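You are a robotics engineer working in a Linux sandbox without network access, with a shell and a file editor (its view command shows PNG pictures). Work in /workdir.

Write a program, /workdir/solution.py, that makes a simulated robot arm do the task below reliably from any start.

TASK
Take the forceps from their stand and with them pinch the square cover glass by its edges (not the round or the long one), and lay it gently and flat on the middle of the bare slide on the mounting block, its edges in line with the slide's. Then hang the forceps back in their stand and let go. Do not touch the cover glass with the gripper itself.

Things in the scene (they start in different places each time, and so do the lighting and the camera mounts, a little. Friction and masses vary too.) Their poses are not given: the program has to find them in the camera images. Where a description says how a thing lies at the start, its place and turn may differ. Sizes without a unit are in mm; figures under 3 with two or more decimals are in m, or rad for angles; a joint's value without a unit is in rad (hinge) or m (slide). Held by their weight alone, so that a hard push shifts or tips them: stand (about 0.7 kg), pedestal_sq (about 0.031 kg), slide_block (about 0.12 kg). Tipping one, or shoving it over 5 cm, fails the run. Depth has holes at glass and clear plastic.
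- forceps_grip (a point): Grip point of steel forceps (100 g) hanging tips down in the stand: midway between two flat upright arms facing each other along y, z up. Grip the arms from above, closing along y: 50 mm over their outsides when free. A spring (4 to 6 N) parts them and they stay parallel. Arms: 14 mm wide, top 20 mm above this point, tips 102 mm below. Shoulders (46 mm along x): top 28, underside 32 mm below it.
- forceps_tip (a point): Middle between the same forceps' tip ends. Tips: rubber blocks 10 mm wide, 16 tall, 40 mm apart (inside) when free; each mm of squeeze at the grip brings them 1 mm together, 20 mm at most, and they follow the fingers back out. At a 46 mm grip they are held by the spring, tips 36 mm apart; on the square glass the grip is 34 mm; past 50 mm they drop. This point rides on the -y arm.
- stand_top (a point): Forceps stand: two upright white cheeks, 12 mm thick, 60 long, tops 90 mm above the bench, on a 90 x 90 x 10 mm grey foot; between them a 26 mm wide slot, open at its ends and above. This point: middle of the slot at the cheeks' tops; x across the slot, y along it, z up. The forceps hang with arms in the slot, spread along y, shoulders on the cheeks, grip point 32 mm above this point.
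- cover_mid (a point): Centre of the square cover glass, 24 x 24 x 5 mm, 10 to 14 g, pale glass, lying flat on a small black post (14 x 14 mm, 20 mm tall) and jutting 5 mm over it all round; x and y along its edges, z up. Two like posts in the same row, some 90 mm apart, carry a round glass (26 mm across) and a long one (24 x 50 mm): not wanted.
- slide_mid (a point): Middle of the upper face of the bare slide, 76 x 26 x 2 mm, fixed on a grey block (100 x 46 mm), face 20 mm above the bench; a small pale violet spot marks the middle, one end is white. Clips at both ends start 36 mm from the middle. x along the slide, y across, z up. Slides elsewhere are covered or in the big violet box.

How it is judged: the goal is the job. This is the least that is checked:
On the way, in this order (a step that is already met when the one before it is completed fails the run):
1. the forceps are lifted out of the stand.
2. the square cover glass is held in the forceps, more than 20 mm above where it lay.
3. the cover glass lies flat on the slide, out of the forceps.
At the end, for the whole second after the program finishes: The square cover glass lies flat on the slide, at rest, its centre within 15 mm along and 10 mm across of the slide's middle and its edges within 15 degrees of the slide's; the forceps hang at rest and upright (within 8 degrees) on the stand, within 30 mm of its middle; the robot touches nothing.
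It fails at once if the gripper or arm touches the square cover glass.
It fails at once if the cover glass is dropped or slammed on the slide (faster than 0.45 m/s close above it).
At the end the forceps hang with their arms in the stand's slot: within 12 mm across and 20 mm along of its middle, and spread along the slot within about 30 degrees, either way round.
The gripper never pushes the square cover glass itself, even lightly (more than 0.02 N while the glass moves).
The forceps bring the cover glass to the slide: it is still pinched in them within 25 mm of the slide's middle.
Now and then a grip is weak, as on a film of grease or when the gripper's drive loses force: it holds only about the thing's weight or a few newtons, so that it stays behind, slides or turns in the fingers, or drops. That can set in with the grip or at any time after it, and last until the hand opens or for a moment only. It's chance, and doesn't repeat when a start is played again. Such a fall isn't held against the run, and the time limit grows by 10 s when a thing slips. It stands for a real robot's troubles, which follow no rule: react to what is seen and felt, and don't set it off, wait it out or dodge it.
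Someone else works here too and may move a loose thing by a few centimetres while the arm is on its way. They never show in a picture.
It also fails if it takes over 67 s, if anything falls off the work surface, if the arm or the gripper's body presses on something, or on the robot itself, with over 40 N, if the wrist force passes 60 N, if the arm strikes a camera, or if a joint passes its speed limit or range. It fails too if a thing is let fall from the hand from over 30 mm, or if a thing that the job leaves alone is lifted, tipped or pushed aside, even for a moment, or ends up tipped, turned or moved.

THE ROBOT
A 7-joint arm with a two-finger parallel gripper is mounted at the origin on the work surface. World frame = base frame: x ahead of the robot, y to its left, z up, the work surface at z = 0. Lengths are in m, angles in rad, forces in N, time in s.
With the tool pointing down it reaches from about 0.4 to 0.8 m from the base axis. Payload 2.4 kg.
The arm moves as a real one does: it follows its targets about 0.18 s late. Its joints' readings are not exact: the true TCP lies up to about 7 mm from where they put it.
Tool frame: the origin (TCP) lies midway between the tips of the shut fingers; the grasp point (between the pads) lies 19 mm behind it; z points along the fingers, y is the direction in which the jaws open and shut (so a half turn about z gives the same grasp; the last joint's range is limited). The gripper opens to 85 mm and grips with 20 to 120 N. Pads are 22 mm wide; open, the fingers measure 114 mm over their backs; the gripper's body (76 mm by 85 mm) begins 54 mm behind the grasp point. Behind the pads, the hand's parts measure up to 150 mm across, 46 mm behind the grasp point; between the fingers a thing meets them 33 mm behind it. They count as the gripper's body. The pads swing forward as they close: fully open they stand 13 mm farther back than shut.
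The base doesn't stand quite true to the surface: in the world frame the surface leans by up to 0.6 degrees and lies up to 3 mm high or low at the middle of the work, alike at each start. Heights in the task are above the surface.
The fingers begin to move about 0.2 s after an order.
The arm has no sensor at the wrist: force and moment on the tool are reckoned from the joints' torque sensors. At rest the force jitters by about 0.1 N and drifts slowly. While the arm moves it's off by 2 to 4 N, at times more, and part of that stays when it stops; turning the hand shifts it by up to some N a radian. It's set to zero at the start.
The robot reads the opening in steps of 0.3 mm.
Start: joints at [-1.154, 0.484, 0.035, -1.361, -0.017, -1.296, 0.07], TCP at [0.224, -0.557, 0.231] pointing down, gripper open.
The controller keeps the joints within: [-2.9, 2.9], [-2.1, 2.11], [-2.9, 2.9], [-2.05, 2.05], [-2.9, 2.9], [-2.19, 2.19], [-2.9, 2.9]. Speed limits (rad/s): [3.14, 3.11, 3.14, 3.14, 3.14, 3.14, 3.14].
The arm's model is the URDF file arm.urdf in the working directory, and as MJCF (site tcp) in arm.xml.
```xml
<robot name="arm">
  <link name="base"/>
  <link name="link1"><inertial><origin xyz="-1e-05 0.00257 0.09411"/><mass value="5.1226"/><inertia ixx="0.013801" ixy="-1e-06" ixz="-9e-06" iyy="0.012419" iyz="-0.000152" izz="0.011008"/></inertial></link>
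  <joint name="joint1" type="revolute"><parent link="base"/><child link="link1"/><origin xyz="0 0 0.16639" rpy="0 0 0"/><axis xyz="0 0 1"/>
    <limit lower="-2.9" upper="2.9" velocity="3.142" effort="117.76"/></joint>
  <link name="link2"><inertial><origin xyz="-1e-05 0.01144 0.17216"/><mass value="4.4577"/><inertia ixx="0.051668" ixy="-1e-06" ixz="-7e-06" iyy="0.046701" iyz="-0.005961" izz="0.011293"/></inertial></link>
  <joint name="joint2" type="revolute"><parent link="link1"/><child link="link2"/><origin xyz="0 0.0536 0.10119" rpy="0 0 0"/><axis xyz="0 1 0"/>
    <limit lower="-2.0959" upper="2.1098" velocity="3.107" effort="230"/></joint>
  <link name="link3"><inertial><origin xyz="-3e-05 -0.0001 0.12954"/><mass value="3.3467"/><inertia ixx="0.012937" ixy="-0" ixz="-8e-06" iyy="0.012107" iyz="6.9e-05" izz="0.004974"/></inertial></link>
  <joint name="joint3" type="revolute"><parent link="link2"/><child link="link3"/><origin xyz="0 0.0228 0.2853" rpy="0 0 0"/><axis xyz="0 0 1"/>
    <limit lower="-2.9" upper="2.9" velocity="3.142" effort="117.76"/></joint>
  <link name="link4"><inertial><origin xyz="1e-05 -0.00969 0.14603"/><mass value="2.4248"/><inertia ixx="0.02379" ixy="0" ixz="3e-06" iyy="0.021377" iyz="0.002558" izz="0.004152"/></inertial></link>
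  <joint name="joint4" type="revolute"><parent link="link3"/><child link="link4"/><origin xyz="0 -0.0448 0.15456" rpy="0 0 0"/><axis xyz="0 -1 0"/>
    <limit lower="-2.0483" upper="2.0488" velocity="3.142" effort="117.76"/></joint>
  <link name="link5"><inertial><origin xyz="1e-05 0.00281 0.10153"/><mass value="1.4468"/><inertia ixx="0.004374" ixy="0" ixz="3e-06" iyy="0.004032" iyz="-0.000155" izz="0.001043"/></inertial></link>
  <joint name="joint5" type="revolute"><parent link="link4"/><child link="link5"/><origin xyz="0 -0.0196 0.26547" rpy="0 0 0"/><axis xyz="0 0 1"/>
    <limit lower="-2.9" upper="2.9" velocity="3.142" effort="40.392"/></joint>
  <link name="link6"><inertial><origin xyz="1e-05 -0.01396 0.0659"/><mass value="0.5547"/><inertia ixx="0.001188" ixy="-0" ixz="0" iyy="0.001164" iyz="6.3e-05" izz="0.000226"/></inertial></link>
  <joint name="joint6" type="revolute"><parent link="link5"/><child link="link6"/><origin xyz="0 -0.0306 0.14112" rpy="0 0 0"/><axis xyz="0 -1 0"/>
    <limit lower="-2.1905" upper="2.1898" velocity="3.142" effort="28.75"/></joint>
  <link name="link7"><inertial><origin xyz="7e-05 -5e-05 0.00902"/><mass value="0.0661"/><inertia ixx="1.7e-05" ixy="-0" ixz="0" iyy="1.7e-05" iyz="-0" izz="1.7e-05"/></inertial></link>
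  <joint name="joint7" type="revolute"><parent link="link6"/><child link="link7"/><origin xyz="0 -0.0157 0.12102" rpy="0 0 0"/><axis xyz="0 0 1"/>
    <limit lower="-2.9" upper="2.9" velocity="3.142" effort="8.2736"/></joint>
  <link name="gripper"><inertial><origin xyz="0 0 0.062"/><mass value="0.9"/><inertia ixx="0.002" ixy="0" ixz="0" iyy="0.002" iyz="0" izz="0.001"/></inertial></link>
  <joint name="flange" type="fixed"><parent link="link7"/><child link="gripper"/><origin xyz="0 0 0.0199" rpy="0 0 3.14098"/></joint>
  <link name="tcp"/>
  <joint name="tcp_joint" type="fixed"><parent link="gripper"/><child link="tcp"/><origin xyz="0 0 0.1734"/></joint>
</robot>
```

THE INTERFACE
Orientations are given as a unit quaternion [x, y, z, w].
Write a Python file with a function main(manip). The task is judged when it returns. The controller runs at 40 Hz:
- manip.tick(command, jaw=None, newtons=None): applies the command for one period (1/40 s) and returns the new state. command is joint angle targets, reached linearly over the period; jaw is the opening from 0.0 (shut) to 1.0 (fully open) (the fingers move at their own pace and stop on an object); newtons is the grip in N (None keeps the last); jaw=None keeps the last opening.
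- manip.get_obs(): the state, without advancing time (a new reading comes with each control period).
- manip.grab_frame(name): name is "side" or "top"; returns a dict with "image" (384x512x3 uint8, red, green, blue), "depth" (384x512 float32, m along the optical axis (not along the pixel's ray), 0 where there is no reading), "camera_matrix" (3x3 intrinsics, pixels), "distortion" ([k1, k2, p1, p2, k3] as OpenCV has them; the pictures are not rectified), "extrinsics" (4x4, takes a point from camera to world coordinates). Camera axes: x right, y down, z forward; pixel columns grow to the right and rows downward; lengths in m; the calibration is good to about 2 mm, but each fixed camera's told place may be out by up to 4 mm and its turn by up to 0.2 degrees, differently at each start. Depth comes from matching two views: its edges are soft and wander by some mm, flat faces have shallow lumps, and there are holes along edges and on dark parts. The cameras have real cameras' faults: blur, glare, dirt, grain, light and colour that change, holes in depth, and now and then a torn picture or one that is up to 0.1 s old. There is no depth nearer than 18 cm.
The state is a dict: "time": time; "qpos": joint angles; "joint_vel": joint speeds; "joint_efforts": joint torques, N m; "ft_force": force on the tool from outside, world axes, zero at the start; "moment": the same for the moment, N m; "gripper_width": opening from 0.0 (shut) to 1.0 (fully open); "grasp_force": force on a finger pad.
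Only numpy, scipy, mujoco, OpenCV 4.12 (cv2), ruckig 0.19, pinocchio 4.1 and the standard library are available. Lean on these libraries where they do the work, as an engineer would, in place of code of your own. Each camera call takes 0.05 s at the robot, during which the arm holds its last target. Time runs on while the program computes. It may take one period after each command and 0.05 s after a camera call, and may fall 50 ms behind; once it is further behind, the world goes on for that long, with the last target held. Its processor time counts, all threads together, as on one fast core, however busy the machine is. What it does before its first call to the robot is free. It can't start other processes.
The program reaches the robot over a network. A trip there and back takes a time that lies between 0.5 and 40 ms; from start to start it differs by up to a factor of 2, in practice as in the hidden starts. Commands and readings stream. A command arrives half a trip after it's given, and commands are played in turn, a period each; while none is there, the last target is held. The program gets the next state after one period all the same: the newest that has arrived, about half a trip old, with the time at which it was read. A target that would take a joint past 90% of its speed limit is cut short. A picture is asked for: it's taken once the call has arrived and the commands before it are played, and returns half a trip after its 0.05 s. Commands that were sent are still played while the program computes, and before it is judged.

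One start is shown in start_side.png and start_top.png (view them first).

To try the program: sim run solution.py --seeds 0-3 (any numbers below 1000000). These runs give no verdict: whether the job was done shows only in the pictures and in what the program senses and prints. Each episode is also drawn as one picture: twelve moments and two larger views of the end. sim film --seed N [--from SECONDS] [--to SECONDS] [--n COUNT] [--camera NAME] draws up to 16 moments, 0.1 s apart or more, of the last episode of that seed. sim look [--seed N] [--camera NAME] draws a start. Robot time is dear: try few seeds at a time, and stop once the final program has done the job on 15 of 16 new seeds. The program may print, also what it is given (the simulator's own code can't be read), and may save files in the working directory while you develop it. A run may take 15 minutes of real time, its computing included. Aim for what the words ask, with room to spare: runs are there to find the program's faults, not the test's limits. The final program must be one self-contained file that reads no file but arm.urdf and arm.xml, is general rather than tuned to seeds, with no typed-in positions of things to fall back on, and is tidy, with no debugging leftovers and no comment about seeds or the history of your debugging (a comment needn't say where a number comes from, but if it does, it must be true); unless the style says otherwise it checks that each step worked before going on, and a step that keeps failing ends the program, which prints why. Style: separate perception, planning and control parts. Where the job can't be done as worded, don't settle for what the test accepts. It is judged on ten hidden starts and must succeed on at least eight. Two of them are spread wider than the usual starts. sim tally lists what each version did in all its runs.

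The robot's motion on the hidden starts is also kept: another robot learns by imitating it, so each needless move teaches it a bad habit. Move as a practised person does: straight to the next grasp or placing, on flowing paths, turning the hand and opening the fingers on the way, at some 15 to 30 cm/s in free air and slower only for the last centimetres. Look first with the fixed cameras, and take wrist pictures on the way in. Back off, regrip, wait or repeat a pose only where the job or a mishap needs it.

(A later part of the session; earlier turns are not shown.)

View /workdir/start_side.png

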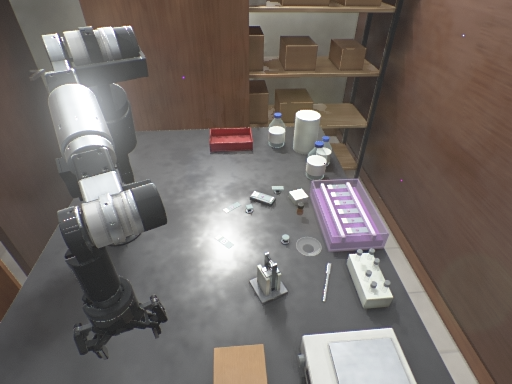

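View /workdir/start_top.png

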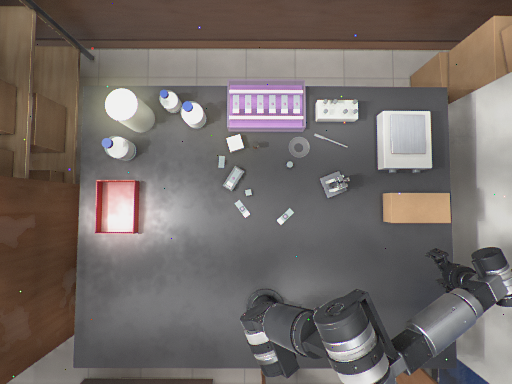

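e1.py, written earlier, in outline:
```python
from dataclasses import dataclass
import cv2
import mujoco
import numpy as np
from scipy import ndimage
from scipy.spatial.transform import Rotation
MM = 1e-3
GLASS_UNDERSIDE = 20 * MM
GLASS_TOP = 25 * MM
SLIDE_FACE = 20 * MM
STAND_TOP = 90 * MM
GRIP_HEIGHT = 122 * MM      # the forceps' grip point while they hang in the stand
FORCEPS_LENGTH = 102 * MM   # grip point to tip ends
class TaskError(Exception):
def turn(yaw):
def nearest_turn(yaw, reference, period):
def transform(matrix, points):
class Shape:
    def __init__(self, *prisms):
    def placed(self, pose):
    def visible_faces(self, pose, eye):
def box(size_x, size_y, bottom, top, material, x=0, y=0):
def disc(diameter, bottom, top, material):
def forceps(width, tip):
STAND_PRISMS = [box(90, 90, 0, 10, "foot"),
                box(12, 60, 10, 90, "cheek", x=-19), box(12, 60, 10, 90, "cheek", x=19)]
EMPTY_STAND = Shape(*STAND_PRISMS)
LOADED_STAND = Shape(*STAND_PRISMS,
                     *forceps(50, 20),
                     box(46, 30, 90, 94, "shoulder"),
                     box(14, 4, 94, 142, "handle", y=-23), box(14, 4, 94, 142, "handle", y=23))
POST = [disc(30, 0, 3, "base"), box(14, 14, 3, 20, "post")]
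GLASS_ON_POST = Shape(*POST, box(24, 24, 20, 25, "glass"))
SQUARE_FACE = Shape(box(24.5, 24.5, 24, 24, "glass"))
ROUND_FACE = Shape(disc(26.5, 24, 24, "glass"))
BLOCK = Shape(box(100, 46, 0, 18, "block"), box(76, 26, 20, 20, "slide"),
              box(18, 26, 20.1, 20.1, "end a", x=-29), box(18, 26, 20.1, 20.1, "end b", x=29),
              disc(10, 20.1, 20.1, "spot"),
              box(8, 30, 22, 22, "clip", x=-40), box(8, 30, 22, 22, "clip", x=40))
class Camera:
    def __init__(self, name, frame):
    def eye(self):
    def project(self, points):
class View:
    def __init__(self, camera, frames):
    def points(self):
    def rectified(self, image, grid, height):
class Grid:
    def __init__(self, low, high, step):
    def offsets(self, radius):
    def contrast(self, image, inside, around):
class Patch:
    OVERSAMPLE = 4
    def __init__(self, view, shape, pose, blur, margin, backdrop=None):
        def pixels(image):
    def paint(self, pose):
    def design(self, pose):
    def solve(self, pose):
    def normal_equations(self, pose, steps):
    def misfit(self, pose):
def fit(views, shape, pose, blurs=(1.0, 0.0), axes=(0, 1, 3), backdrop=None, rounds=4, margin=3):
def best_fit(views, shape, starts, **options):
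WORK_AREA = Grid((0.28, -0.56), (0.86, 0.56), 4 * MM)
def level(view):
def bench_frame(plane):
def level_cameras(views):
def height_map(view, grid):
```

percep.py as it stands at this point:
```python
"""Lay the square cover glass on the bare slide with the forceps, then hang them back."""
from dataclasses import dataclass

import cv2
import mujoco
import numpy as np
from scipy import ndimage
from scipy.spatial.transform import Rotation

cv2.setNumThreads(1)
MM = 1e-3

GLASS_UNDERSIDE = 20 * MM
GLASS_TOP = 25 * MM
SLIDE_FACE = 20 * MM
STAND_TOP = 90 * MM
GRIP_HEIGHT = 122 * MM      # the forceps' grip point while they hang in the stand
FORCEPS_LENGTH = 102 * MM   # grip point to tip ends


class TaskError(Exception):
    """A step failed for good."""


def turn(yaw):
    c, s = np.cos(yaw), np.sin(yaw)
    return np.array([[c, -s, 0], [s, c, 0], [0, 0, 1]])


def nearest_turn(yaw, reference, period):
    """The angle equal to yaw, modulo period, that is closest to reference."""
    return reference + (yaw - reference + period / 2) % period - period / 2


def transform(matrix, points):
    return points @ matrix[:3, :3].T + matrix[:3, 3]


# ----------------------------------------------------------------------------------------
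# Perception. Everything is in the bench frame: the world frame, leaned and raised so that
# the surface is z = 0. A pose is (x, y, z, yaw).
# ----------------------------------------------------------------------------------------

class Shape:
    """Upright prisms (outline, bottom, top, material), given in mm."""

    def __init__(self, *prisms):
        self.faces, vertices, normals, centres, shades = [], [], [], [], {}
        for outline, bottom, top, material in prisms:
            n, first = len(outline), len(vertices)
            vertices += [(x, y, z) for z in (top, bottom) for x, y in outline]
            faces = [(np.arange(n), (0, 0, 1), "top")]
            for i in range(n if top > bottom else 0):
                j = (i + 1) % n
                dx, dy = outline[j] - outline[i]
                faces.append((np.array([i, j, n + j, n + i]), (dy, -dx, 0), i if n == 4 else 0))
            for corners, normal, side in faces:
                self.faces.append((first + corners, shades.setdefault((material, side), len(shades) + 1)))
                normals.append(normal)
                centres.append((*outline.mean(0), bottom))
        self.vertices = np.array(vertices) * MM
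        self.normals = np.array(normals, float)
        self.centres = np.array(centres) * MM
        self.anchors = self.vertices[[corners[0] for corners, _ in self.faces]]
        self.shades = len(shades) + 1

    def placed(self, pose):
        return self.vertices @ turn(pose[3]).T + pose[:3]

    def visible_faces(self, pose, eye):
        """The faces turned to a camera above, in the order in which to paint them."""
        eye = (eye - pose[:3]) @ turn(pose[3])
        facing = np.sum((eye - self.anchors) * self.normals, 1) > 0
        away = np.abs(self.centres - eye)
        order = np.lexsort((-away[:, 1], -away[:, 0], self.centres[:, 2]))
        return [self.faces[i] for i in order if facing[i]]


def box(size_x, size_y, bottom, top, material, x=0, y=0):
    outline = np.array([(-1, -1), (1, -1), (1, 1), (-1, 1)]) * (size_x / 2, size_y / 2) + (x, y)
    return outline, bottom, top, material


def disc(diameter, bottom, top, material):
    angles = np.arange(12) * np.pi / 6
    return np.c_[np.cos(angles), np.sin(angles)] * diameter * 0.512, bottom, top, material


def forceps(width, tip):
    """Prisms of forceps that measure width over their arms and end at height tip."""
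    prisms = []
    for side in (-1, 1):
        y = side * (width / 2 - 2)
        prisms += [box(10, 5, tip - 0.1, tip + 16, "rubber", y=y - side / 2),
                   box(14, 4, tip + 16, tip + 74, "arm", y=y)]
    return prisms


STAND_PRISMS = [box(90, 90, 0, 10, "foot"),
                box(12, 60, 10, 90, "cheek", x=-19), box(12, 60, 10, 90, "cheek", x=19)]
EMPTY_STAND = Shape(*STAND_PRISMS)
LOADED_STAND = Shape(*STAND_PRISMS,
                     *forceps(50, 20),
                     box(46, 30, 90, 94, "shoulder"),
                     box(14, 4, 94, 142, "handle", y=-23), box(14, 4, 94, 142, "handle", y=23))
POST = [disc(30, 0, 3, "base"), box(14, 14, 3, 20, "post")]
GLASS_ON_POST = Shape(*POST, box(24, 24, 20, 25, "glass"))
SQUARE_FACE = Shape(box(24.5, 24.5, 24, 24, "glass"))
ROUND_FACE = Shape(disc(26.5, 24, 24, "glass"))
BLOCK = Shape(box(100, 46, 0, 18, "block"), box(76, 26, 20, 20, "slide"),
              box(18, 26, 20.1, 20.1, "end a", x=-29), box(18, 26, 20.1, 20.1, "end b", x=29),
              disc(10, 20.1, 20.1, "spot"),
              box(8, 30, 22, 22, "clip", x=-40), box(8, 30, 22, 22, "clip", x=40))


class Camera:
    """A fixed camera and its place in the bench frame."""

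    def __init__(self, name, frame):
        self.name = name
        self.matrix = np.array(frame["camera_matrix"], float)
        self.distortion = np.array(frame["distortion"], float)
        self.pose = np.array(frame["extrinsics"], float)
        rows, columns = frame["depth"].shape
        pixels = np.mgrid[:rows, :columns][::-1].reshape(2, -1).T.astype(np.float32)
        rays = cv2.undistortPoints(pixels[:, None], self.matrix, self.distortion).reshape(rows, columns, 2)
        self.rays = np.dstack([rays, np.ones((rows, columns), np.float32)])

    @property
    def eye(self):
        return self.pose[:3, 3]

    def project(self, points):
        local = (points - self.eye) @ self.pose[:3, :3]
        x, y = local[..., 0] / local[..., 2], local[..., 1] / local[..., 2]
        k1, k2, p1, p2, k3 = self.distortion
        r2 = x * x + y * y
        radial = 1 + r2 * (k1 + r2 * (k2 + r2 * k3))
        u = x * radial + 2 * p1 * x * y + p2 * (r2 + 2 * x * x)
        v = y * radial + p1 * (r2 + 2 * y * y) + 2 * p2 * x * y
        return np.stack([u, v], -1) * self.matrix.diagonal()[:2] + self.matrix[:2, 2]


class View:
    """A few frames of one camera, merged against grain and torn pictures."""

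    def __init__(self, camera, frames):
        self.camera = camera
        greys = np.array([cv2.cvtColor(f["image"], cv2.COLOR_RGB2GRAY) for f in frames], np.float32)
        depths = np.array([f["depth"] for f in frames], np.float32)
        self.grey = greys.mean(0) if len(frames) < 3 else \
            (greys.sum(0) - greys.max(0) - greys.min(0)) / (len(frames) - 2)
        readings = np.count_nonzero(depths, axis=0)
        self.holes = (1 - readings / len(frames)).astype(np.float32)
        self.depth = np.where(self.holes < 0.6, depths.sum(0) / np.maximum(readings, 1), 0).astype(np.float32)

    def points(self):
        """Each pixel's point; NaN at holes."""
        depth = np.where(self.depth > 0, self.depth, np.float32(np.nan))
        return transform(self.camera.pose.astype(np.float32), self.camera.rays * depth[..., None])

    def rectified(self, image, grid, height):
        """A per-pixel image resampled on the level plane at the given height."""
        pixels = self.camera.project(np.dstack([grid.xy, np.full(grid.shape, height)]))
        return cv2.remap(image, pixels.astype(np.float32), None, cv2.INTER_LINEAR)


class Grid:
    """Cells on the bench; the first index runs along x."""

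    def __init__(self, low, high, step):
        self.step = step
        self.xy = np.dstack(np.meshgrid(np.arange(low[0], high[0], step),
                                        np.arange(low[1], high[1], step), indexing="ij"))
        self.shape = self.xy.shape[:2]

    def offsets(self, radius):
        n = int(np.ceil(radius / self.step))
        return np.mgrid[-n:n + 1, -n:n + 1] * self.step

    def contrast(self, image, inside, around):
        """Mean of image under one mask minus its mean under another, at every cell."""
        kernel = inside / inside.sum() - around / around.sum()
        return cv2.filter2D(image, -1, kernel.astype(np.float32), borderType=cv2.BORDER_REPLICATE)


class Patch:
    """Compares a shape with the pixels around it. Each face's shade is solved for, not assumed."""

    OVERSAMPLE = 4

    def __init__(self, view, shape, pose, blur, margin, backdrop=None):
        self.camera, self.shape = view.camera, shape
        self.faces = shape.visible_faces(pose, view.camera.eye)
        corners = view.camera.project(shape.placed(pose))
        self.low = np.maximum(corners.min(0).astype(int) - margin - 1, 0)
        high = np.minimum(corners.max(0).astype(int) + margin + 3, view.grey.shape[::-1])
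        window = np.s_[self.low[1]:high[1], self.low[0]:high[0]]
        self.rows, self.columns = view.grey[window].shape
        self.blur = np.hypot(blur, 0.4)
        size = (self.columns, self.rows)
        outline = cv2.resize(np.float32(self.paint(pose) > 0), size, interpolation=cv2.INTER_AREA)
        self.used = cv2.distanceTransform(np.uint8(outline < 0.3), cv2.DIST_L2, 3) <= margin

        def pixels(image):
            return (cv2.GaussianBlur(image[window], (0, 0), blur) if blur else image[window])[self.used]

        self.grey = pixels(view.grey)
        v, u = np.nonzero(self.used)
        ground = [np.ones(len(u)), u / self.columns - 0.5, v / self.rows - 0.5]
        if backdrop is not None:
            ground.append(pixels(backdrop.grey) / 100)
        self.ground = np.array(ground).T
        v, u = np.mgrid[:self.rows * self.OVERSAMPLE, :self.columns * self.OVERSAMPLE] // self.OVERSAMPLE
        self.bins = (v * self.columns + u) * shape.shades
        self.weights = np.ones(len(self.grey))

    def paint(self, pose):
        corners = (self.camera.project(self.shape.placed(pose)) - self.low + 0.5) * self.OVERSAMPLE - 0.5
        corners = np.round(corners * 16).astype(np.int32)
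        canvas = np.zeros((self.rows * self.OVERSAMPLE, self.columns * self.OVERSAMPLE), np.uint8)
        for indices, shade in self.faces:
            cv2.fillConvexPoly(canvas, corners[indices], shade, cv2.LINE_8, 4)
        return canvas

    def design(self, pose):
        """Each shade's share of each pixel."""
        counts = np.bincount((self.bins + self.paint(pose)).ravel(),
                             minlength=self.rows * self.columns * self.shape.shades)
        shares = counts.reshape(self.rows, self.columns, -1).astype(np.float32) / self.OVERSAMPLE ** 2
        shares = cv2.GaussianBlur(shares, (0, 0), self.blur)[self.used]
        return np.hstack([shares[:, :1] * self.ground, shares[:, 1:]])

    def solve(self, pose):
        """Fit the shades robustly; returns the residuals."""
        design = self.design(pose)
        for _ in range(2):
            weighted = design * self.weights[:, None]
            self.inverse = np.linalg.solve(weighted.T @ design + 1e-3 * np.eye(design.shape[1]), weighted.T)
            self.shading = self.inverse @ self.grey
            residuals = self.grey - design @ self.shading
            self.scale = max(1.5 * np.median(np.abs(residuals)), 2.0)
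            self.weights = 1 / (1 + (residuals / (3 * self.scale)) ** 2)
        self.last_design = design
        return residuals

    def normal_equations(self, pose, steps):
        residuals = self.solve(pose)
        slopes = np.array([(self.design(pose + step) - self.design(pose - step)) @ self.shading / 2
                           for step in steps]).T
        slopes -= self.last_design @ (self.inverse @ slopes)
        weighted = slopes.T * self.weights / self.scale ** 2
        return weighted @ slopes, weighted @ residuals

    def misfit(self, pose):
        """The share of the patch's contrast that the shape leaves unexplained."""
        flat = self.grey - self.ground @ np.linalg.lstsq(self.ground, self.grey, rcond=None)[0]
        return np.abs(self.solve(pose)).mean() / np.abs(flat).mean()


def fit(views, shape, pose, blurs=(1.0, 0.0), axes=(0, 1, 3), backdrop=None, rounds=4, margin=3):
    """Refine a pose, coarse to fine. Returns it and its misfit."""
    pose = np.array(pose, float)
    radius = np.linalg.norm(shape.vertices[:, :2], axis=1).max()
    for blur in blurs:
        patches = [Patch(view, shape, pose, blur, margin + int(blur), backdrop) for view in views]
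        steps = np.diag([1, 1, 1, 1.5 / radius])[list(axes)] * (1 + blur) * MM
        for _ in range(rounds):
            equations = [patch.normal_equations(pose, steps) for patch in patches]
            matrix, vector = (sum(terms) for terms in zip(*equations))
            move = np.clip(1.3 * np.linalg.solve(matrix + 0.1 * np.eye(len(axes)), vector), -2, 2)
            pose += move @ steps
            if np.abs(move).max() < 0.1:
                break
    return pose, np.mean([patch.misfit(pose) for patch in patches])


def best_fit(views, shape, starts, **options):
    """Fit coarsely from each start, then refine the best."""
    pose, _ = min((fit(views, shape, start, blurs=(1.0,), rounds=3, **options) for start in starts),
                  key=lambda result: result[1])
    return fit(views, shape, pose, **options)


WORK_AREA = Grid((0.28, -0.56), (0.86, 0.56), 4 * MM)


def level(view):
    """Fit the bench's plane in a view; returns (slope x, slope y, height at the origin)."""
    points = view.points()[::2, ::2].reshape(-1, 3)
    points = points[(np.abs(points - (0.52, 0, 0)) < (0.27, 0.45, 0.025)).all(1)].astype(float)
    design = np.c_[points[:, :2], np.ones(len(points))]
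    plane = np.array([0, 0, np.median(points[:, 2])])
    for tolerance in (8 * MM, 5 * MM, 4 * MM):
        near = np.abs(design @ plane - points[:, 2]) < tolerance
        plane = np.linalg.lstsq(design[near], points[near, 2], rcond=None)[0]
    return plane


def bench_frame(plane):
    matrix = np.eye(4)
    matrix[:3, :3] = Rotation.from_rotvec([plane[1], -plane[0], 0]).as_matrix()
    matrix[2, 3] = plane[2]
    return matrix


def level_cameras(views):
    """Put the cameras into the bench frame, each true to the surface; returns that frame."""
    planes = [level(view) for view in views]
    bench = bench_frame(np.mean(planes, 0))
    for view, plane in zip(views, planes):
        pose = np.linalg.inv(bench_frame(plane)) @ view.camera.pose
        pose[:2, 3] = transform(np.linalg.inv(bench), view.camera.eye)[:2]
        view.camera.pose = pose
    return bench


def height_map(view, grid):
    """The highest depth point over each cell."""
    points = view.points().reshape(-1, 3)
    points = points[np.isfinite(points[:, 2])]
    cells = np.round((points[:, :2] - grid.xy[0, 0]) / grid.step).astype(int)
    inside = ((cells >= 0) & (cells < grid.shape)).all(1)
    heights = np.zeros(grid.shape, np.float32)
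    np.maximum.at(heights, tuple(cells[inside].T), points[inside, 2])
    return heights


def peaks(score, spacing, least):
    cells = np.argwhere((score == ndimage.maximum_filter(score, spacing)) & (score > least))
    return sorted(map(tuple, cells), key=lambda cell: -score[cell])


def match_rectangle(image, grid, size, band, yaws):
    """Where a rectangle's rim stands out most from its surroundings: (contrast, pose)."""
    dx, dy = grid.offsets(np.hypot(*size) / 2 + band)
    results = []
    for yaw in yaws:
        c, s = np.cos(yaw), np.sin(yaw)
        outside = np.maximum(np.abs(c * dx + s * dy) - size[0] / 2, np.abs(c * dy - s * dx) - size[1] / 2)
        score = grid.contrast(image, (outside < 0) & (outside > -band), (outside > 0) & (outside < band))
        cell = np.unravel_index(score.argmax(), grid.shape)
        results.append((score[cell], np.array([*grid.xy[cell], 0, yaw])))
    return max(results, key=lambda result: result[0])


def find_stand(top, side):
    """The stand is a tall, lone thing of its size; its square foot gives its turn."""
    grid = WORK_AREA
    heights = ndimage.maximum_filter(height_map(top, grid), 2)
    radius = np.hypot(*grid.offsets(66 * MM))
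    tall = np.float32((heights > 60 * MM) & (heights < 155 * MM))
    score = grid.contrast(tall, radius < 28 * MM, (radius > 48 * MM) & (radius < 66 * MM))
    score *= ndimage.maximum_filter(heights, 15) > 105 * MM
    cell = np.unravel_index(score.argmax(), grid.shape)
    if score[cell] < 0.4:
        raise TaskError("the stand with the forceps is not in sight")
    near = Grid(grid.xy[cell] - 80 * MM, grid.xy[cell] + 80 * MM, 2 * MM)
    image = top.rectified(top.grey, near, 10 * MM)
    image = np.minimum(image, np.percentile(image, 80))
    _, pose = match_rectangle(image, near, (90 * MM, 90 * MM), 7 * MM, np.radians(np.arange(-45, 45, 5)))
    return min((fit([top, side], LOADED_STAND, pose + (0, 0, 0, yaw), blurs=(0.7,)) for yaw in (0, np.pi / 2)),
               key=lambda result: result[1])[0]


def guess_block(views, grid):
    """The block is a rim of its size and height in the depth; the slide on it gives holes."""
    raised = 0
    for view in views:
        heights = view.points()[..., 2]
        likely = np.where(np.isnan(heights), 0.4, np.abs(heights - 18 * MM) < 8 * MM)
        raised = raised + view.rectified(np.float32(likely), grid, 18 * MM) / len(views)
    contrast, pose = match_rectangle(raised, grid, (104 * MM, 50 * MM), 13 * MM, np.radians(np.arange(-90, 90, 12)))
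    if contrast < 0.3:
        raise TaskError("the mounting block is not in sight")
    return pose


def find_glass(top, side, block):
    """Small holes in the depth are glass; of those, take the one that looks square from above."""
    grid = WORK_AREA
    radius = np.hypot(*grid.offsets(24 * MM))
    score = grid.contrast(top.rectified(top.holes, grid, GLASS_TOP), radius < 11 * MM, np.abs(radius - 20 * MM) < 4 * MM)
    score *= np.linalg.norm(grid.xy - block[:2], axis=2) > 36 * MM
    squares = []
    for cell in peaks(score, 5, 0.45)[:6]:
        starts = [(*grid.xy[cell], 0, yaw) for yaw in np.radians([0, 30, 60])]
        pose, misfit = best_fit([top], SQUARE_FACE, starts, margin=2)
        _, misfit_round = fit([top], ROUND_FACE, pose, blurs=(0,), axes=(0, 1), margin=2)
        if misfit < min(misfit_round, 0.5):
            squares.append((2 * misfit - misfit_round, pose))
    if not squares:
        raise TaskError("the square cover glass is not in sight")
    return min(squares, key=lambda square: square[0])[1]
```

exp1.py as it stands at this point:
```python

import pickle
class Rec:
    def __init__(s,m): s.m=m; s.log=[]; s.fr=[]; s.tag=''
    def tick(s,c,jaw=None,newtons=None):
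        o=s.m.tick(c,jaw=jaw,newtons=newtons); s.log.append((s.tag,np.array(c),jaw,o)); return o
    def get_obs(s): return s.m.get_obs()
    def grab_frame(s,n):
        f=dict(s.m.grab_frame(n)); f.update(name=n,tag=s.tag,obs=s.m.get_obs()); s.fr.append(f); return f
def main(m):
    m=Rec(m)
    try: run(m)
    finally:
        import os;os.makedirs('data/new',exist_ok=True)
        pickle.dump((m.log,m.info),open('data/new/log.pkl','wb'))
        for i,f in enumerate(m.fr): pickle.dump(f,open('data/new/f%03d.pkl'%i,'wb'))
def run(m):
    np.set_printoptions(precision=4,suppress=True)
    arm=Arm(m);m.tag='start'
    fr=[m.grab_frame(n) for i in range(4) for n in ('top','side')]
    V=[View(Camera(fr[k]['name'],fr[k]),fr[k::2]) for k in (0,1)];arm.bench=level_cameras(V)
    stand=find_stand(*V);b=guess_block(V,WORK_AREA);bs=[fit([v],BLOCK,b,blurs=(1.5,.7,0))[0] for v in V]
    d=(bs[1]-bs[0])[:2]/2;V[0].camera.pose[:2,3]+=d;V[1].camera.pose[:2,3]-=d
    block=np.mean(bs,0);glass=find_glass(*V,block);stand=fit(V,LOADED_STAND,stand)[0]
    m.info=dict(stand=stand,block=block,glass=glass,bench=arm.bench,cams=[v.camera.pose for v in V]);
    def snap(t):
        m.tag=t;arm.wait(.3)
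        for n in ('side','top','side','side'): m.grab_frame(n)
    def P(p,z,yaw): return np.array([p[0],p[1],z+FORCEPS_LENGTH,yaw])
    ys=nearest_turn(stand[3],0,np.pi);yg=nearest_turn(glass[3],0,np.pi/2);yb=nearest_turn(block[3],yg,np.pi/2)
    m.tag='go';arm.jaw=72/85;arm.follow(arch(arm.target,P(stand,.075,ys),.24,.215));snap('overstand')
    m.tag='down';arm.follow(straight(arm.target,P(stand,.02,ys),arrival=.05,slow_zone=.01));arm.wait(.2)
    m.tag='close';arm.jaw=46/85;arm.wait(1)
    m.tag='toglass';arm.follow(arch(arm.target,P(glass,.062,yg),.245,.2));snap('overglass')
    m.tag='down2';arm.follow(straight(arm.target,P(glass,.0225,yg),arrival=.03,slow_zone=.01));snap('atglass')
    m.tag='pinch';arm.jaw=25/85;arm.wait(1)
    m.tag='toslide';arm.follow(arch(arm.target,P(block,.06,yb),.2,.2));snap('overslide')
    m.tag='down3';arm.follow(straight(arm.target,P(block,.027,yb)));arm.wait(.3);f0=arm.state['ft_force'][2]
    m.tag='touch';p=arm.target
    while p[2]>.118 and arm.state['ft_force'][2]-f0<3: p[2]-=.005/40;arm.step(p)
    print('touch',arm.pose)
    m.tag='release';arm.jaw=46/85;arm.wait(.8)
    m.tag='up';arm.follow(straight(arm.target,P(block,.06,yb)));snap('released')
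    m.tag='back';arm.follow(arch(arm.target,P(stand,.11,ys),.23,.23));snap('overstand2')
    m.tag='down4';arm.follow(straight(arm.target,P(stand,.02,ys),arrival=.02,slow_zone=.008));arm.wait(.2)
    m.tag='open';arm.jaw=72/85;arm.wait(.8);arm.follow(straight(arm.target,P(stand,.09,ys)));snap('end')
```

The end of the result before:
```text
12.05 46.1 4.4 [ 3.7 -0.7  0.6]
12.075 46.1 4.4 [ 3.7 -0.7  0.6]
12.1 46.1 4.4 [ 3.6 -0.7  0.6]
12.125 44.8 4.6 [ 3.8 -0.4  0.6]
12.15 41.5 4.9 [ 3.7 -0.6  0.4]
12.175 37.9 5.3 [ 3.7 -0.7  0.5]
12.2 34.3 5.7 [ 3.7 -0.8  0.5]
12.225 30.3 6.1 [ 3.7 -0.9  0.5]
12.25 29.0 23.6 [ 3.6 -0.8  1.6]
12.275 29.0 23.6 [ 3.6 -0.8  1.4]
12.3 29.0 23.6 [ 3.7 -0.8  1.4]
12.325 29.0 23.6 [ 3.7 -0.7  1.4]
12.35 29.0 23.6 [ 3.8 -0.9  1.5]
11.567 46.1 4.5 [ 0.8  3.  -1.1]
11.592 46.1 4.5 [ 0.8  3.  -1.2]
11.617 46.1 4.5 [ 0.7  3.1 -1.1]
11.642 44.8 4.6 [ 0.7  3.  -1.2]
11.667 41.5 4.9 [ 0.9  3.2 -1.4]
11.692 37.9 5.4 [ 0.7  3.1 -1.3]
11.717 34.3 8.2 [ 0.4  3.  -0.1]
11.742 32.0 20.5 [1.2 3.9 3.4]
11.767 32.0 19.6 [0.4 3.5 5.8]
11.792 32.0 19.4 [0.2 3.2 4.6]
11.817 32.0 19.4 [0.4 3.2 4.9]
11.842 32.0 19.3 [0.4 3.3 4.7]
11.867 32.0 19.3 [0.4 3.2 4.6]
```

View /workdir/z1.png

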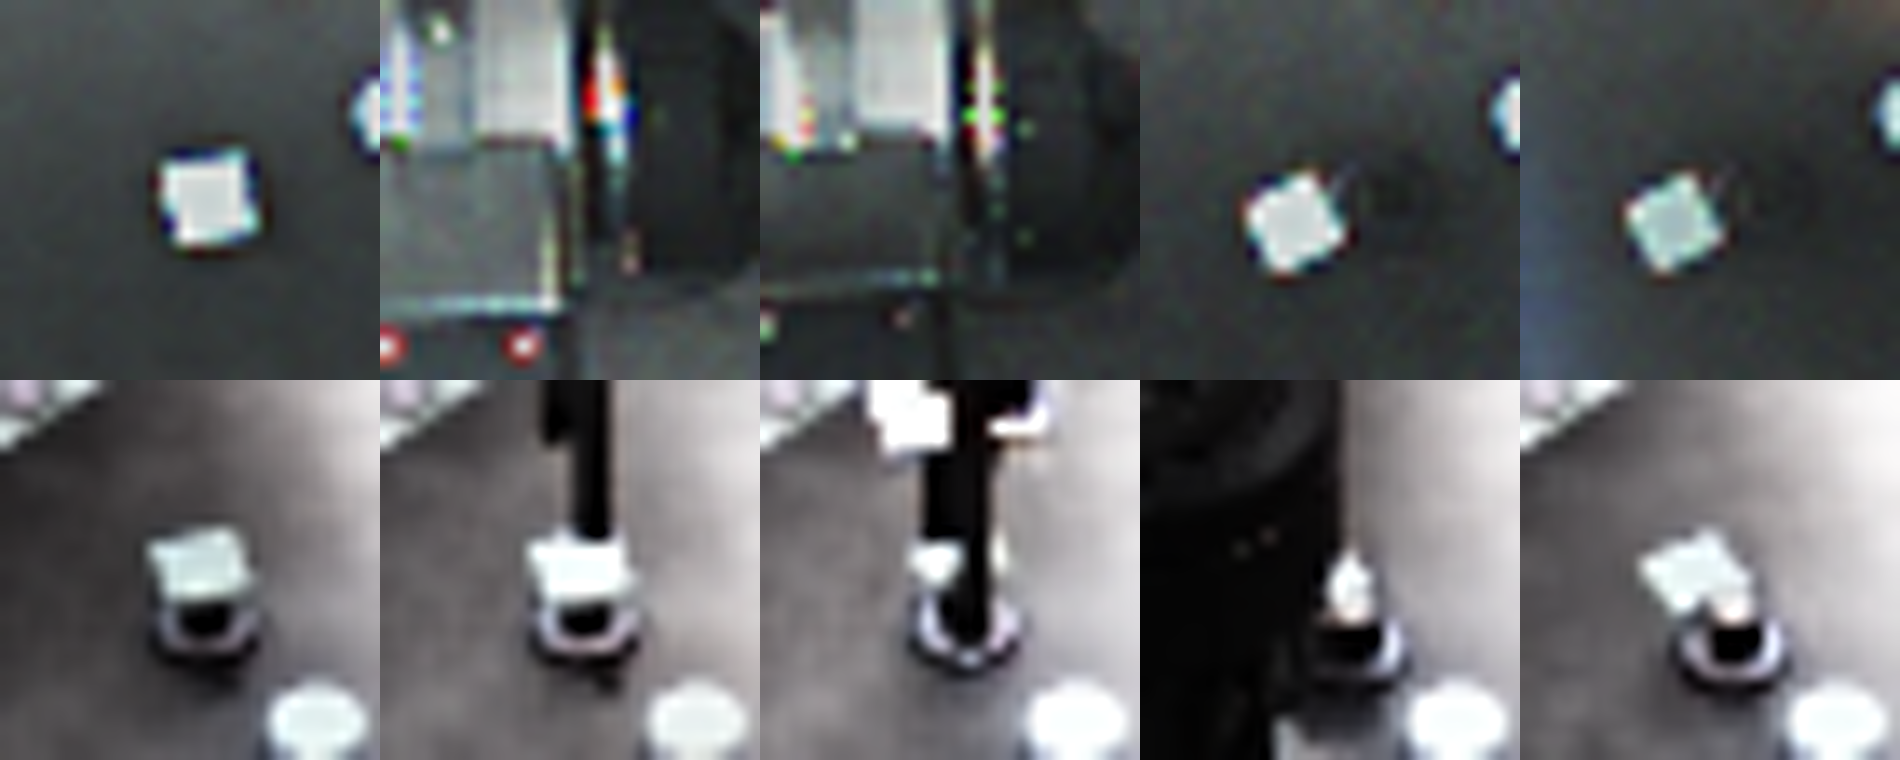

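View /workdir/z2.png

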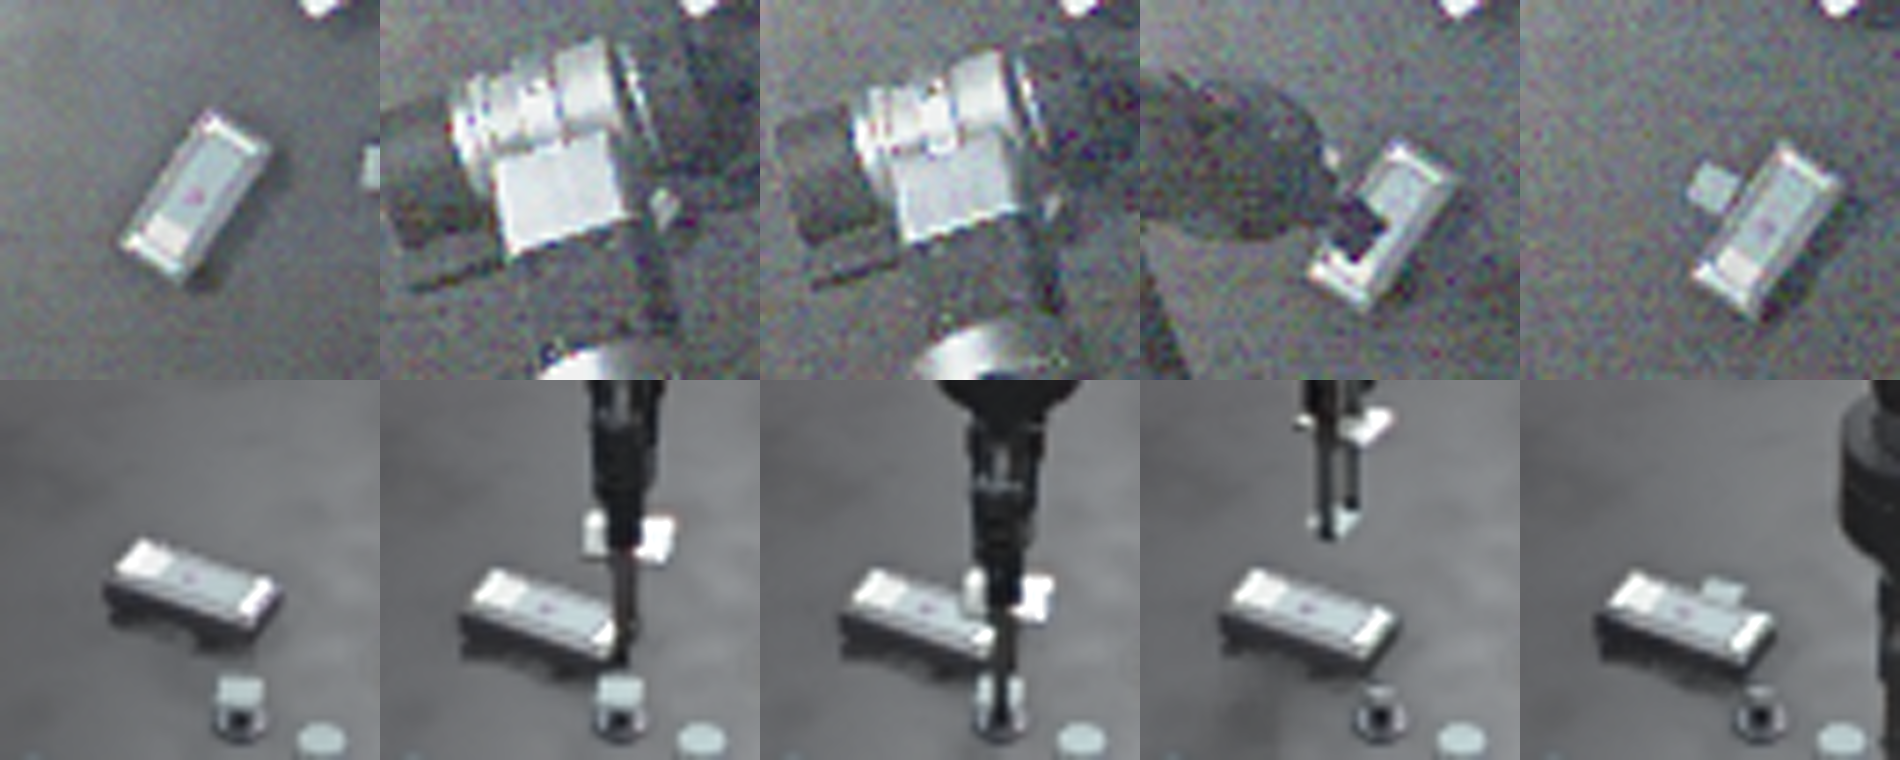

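```bash
cd /workdir; python3 - <<'E'
s=open('percep.py').read()
s=s.replace('''    """Upright prisms (outline, bottom, top, material), given in mm."""

    def __init__(self, *prisms):
''','''    """Upright prisms (outline, bottom, top, material), given in mm.

    If only a part of the shape is to be compared with pictures, focus is that part.
    """

    def __init__(self, *prisms, focus=None):
        self.focus = focus or self
''')
s=s.replace('''        self.camera, self.shape = view.camera, shape
        self.faces = shape.visible_faces(pose, view.camera.eye)
        corners = view.camera.project(shape.placed(pose))''','''        self.camera, self.shape = view.camera, shape
        self.faces = shape.visible_faces(pose, view.camera.eye)
        corners = view.camera.project(shape.focus.placed(pose))''')
s=s.replace("outline = cv2.resize(np.float32(self.paint(pose) > 0), size, interpolation=cv2.INTER_AREA)","focus = self.paint(shape.focus, shape.focus.visible_faces(pose, view.camera.eye), pose)\n        outline = cv2.resize(np.float32(focus > 0), size, interpolation=cv2.INTER_AREA)")
s=s.replace("def paint(self, pose):\n        corners = (self.camera.project(self.shape.placed(pose))","def paint(self, shape, faces, pose):\n        corners = (self.camera.project(shape.placed(pose))").replace("in self.faces:\n            cv2.fill","in faces:\n            cv2.fill").replace("self.paint(pose)).ravel","self.paint(self.shape, self.faces, pose)).ravel")
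s=s.replace("shape.vertices[:, :2], axis=1).max()","shape.focus.vertices[:, :2], axis=1).max()")
open('percep.py','w').write(s)
E
cat percep.py motion.py exp1.py > e1.py
cat > t7.py <<'E'
import sys,util;from e1 import *
np.set_printoptions(precision=1,suppress=True,linewidth=200)
def tips(width,tw=10,tt=5,aw=10,at=3,th=16,ao=0):
    P=[];F=[]
    for s in (-1,1):
        y=s*(width/2-5+tt/2)
        P+=[box(tw,tt,-102,-102+th,'rubber',y=y),box(aw,at,-102+th,-20,'arm%d'%s,y=s*(width/2-at/2+ao))]
        F+=[box(tw,tt,-102,-80,'r',y=y)]
    return Shape(*P,focus=Shape(*F))
D=[]
for name in 'r0 r1 r6 r11 r13 r26'.split():
  log,info,fr=util.run(name)
  class M:
    def get_obs(s): return log[0][3]
  arm=Arm(M());arm.bench=info['bench']
  for tag in ('start','overglass','released','overstand2'):
    F=[f for f in fr if f['tag']==tag and f['name']=='side'];c=Camera('side',F[0]);c.pose=info['cams'][1];v=View(c,F)
    if tag=='start':v0=v;continue
    D.append((name,tag,v,v0,arm.pose_at(F[0]['obs']['qpos']),info))
def go(S,verbose=False):
  ms=[];ims=[]
  for name,tag,v,v0,p,info in D:
    q,m=min((fit([v],S,p+(dx,dy,0,0),axes=(0,1),backdrop=v0,blurs=(.5,0),margin=2) for dx in (-.004,.002) for dy in (-.004,.002)),key=lambda r:r[1]);ms.append(m)
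    if verbose:
        x=''
        if tag=='overglass':
            g,mg=fit([v],GLASS_ON_POST,info['glass'],axes=(0,1),blurs=(0,));g0,_=fit([v0],GLASS_ON_POST,info['glass'],axes=(0,1),blurs=(0,));x=('glass',(g-info['glass'])[:2]*1e3,(g0-info['glass'])[:2]*1e3)
        print(name,tag,(q-p)[:2]*1e3,round(m,2),*x)
        P=Patch(v,S,q,0,2,v0);r=P.solve(q);a=np.zeros((26,40));h,w=P.used.shape;a[:h,:w][P.used]=P.grey;a[:h,20:20+w][P.used]=P.grey-r
        ims.append(cv2.resize(np.clip(a*255/a.max(),0,255).astype(np.uint8),None,fx=10,fy=10,interpolation=cv2.INTER_NEAREST))
  if verbose: cv2.imwrite('z1.png',util.grid(ims,3))
  return np.mean(ms)
if __name__=='__main__':
  print(go(tips(46),True))
  for k,vals in dict(width=(42,44,48),tw=(8,12),tt=(4,7),aw=(7,8.5,12),at=(2,5),th=(10,13,19),ao=(-1,2)).items():
    print(k,[(x,round(go(tips(**{'width':46,k:x})),3)) for x in vals])
E
OPENBLAS_NUM_THREADS=1 python3 t7.py
```

View /workdir/z1.png

```text
r0 overglass [-2.6 -3.6] 0.26 glass [ 0.2 -0.3] [0.3 0.1]
r0 released [-2.2 -4.7] 0.36
r0 overstand2 [2.  3.5] 0.56
r1 overglass [1.  3.1] 0.28 glass [ 0.5 -0.1] [ 0.5 -0.1]
r1 released [2.2 6.2] 0.34
r1 overstand2 [-3.6 -3.9] 0.63
r6 overglass [-1.6  2. ] 0.24 glass [2.1 1.4] [2.2 1.5]
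r6 released [-4.6 -0.4] 0.34
r6 overstand2 [0.1 2.4] 0.56
r11 overglass [-3.7 -4.3] 0.21 glass [0.1 0.8] [-0.3  0.5]
r11 released [-2.6 -2.9] 0.37
r11 overstand2 [-2.5  1.6] 0.67
r13 overglass [ 3.2 -0.8] 0.48 glass [1.1 1.3] [0.8 0.8]
r13 released [4.6 2.5] 0.13
r13 overstand2 [ 0.6 -1.6] 0.15
r26 overglass [-4.9 -0.5] 0.18 glass [-0.2  1.1] [-0.1  1. ]
r26 released [-4.3  2.1] 0.37
r26 overstand2 [-4.3  4.1] 0.36
0.3605780272152899
width [(42, np.float64(0.376)), (44, np.float64(0.363)), (48, np.float64(0.376))]
tw [(8, np.float64(0.332)), (12, np.float64(0.407))]
tt [(4, np.float64(0.355)), (7, np.float64(0.389))]
aw [(7, np.float64(0.372)), (8.5, np.float64(0.354)), (12, np.float64(0.39))]
at [(2, np.float64(0.359)), (5, np.float64(0.371))]
th [(10, np.float64(0.345)), (13, np.float64(0.349)), (19, np.float64(0.372))]
ao [(-1, np.float64(0.362)), (2, np.float64(0.355))]
```

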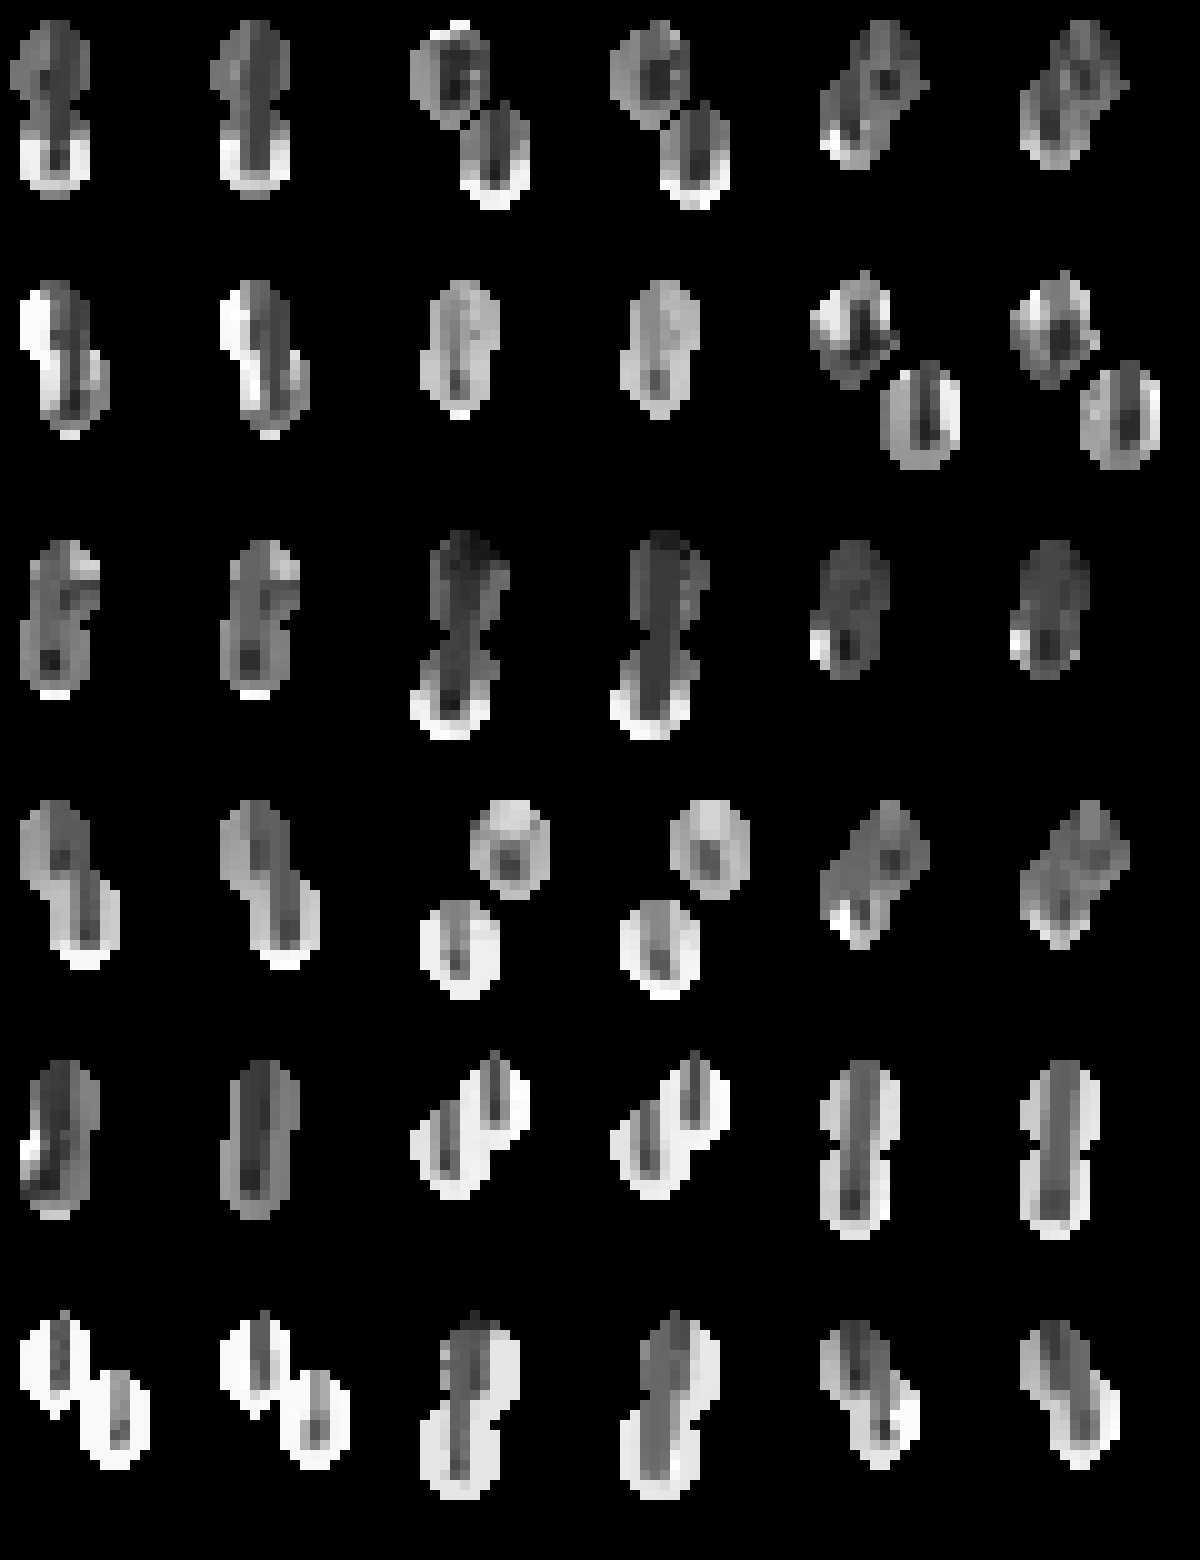

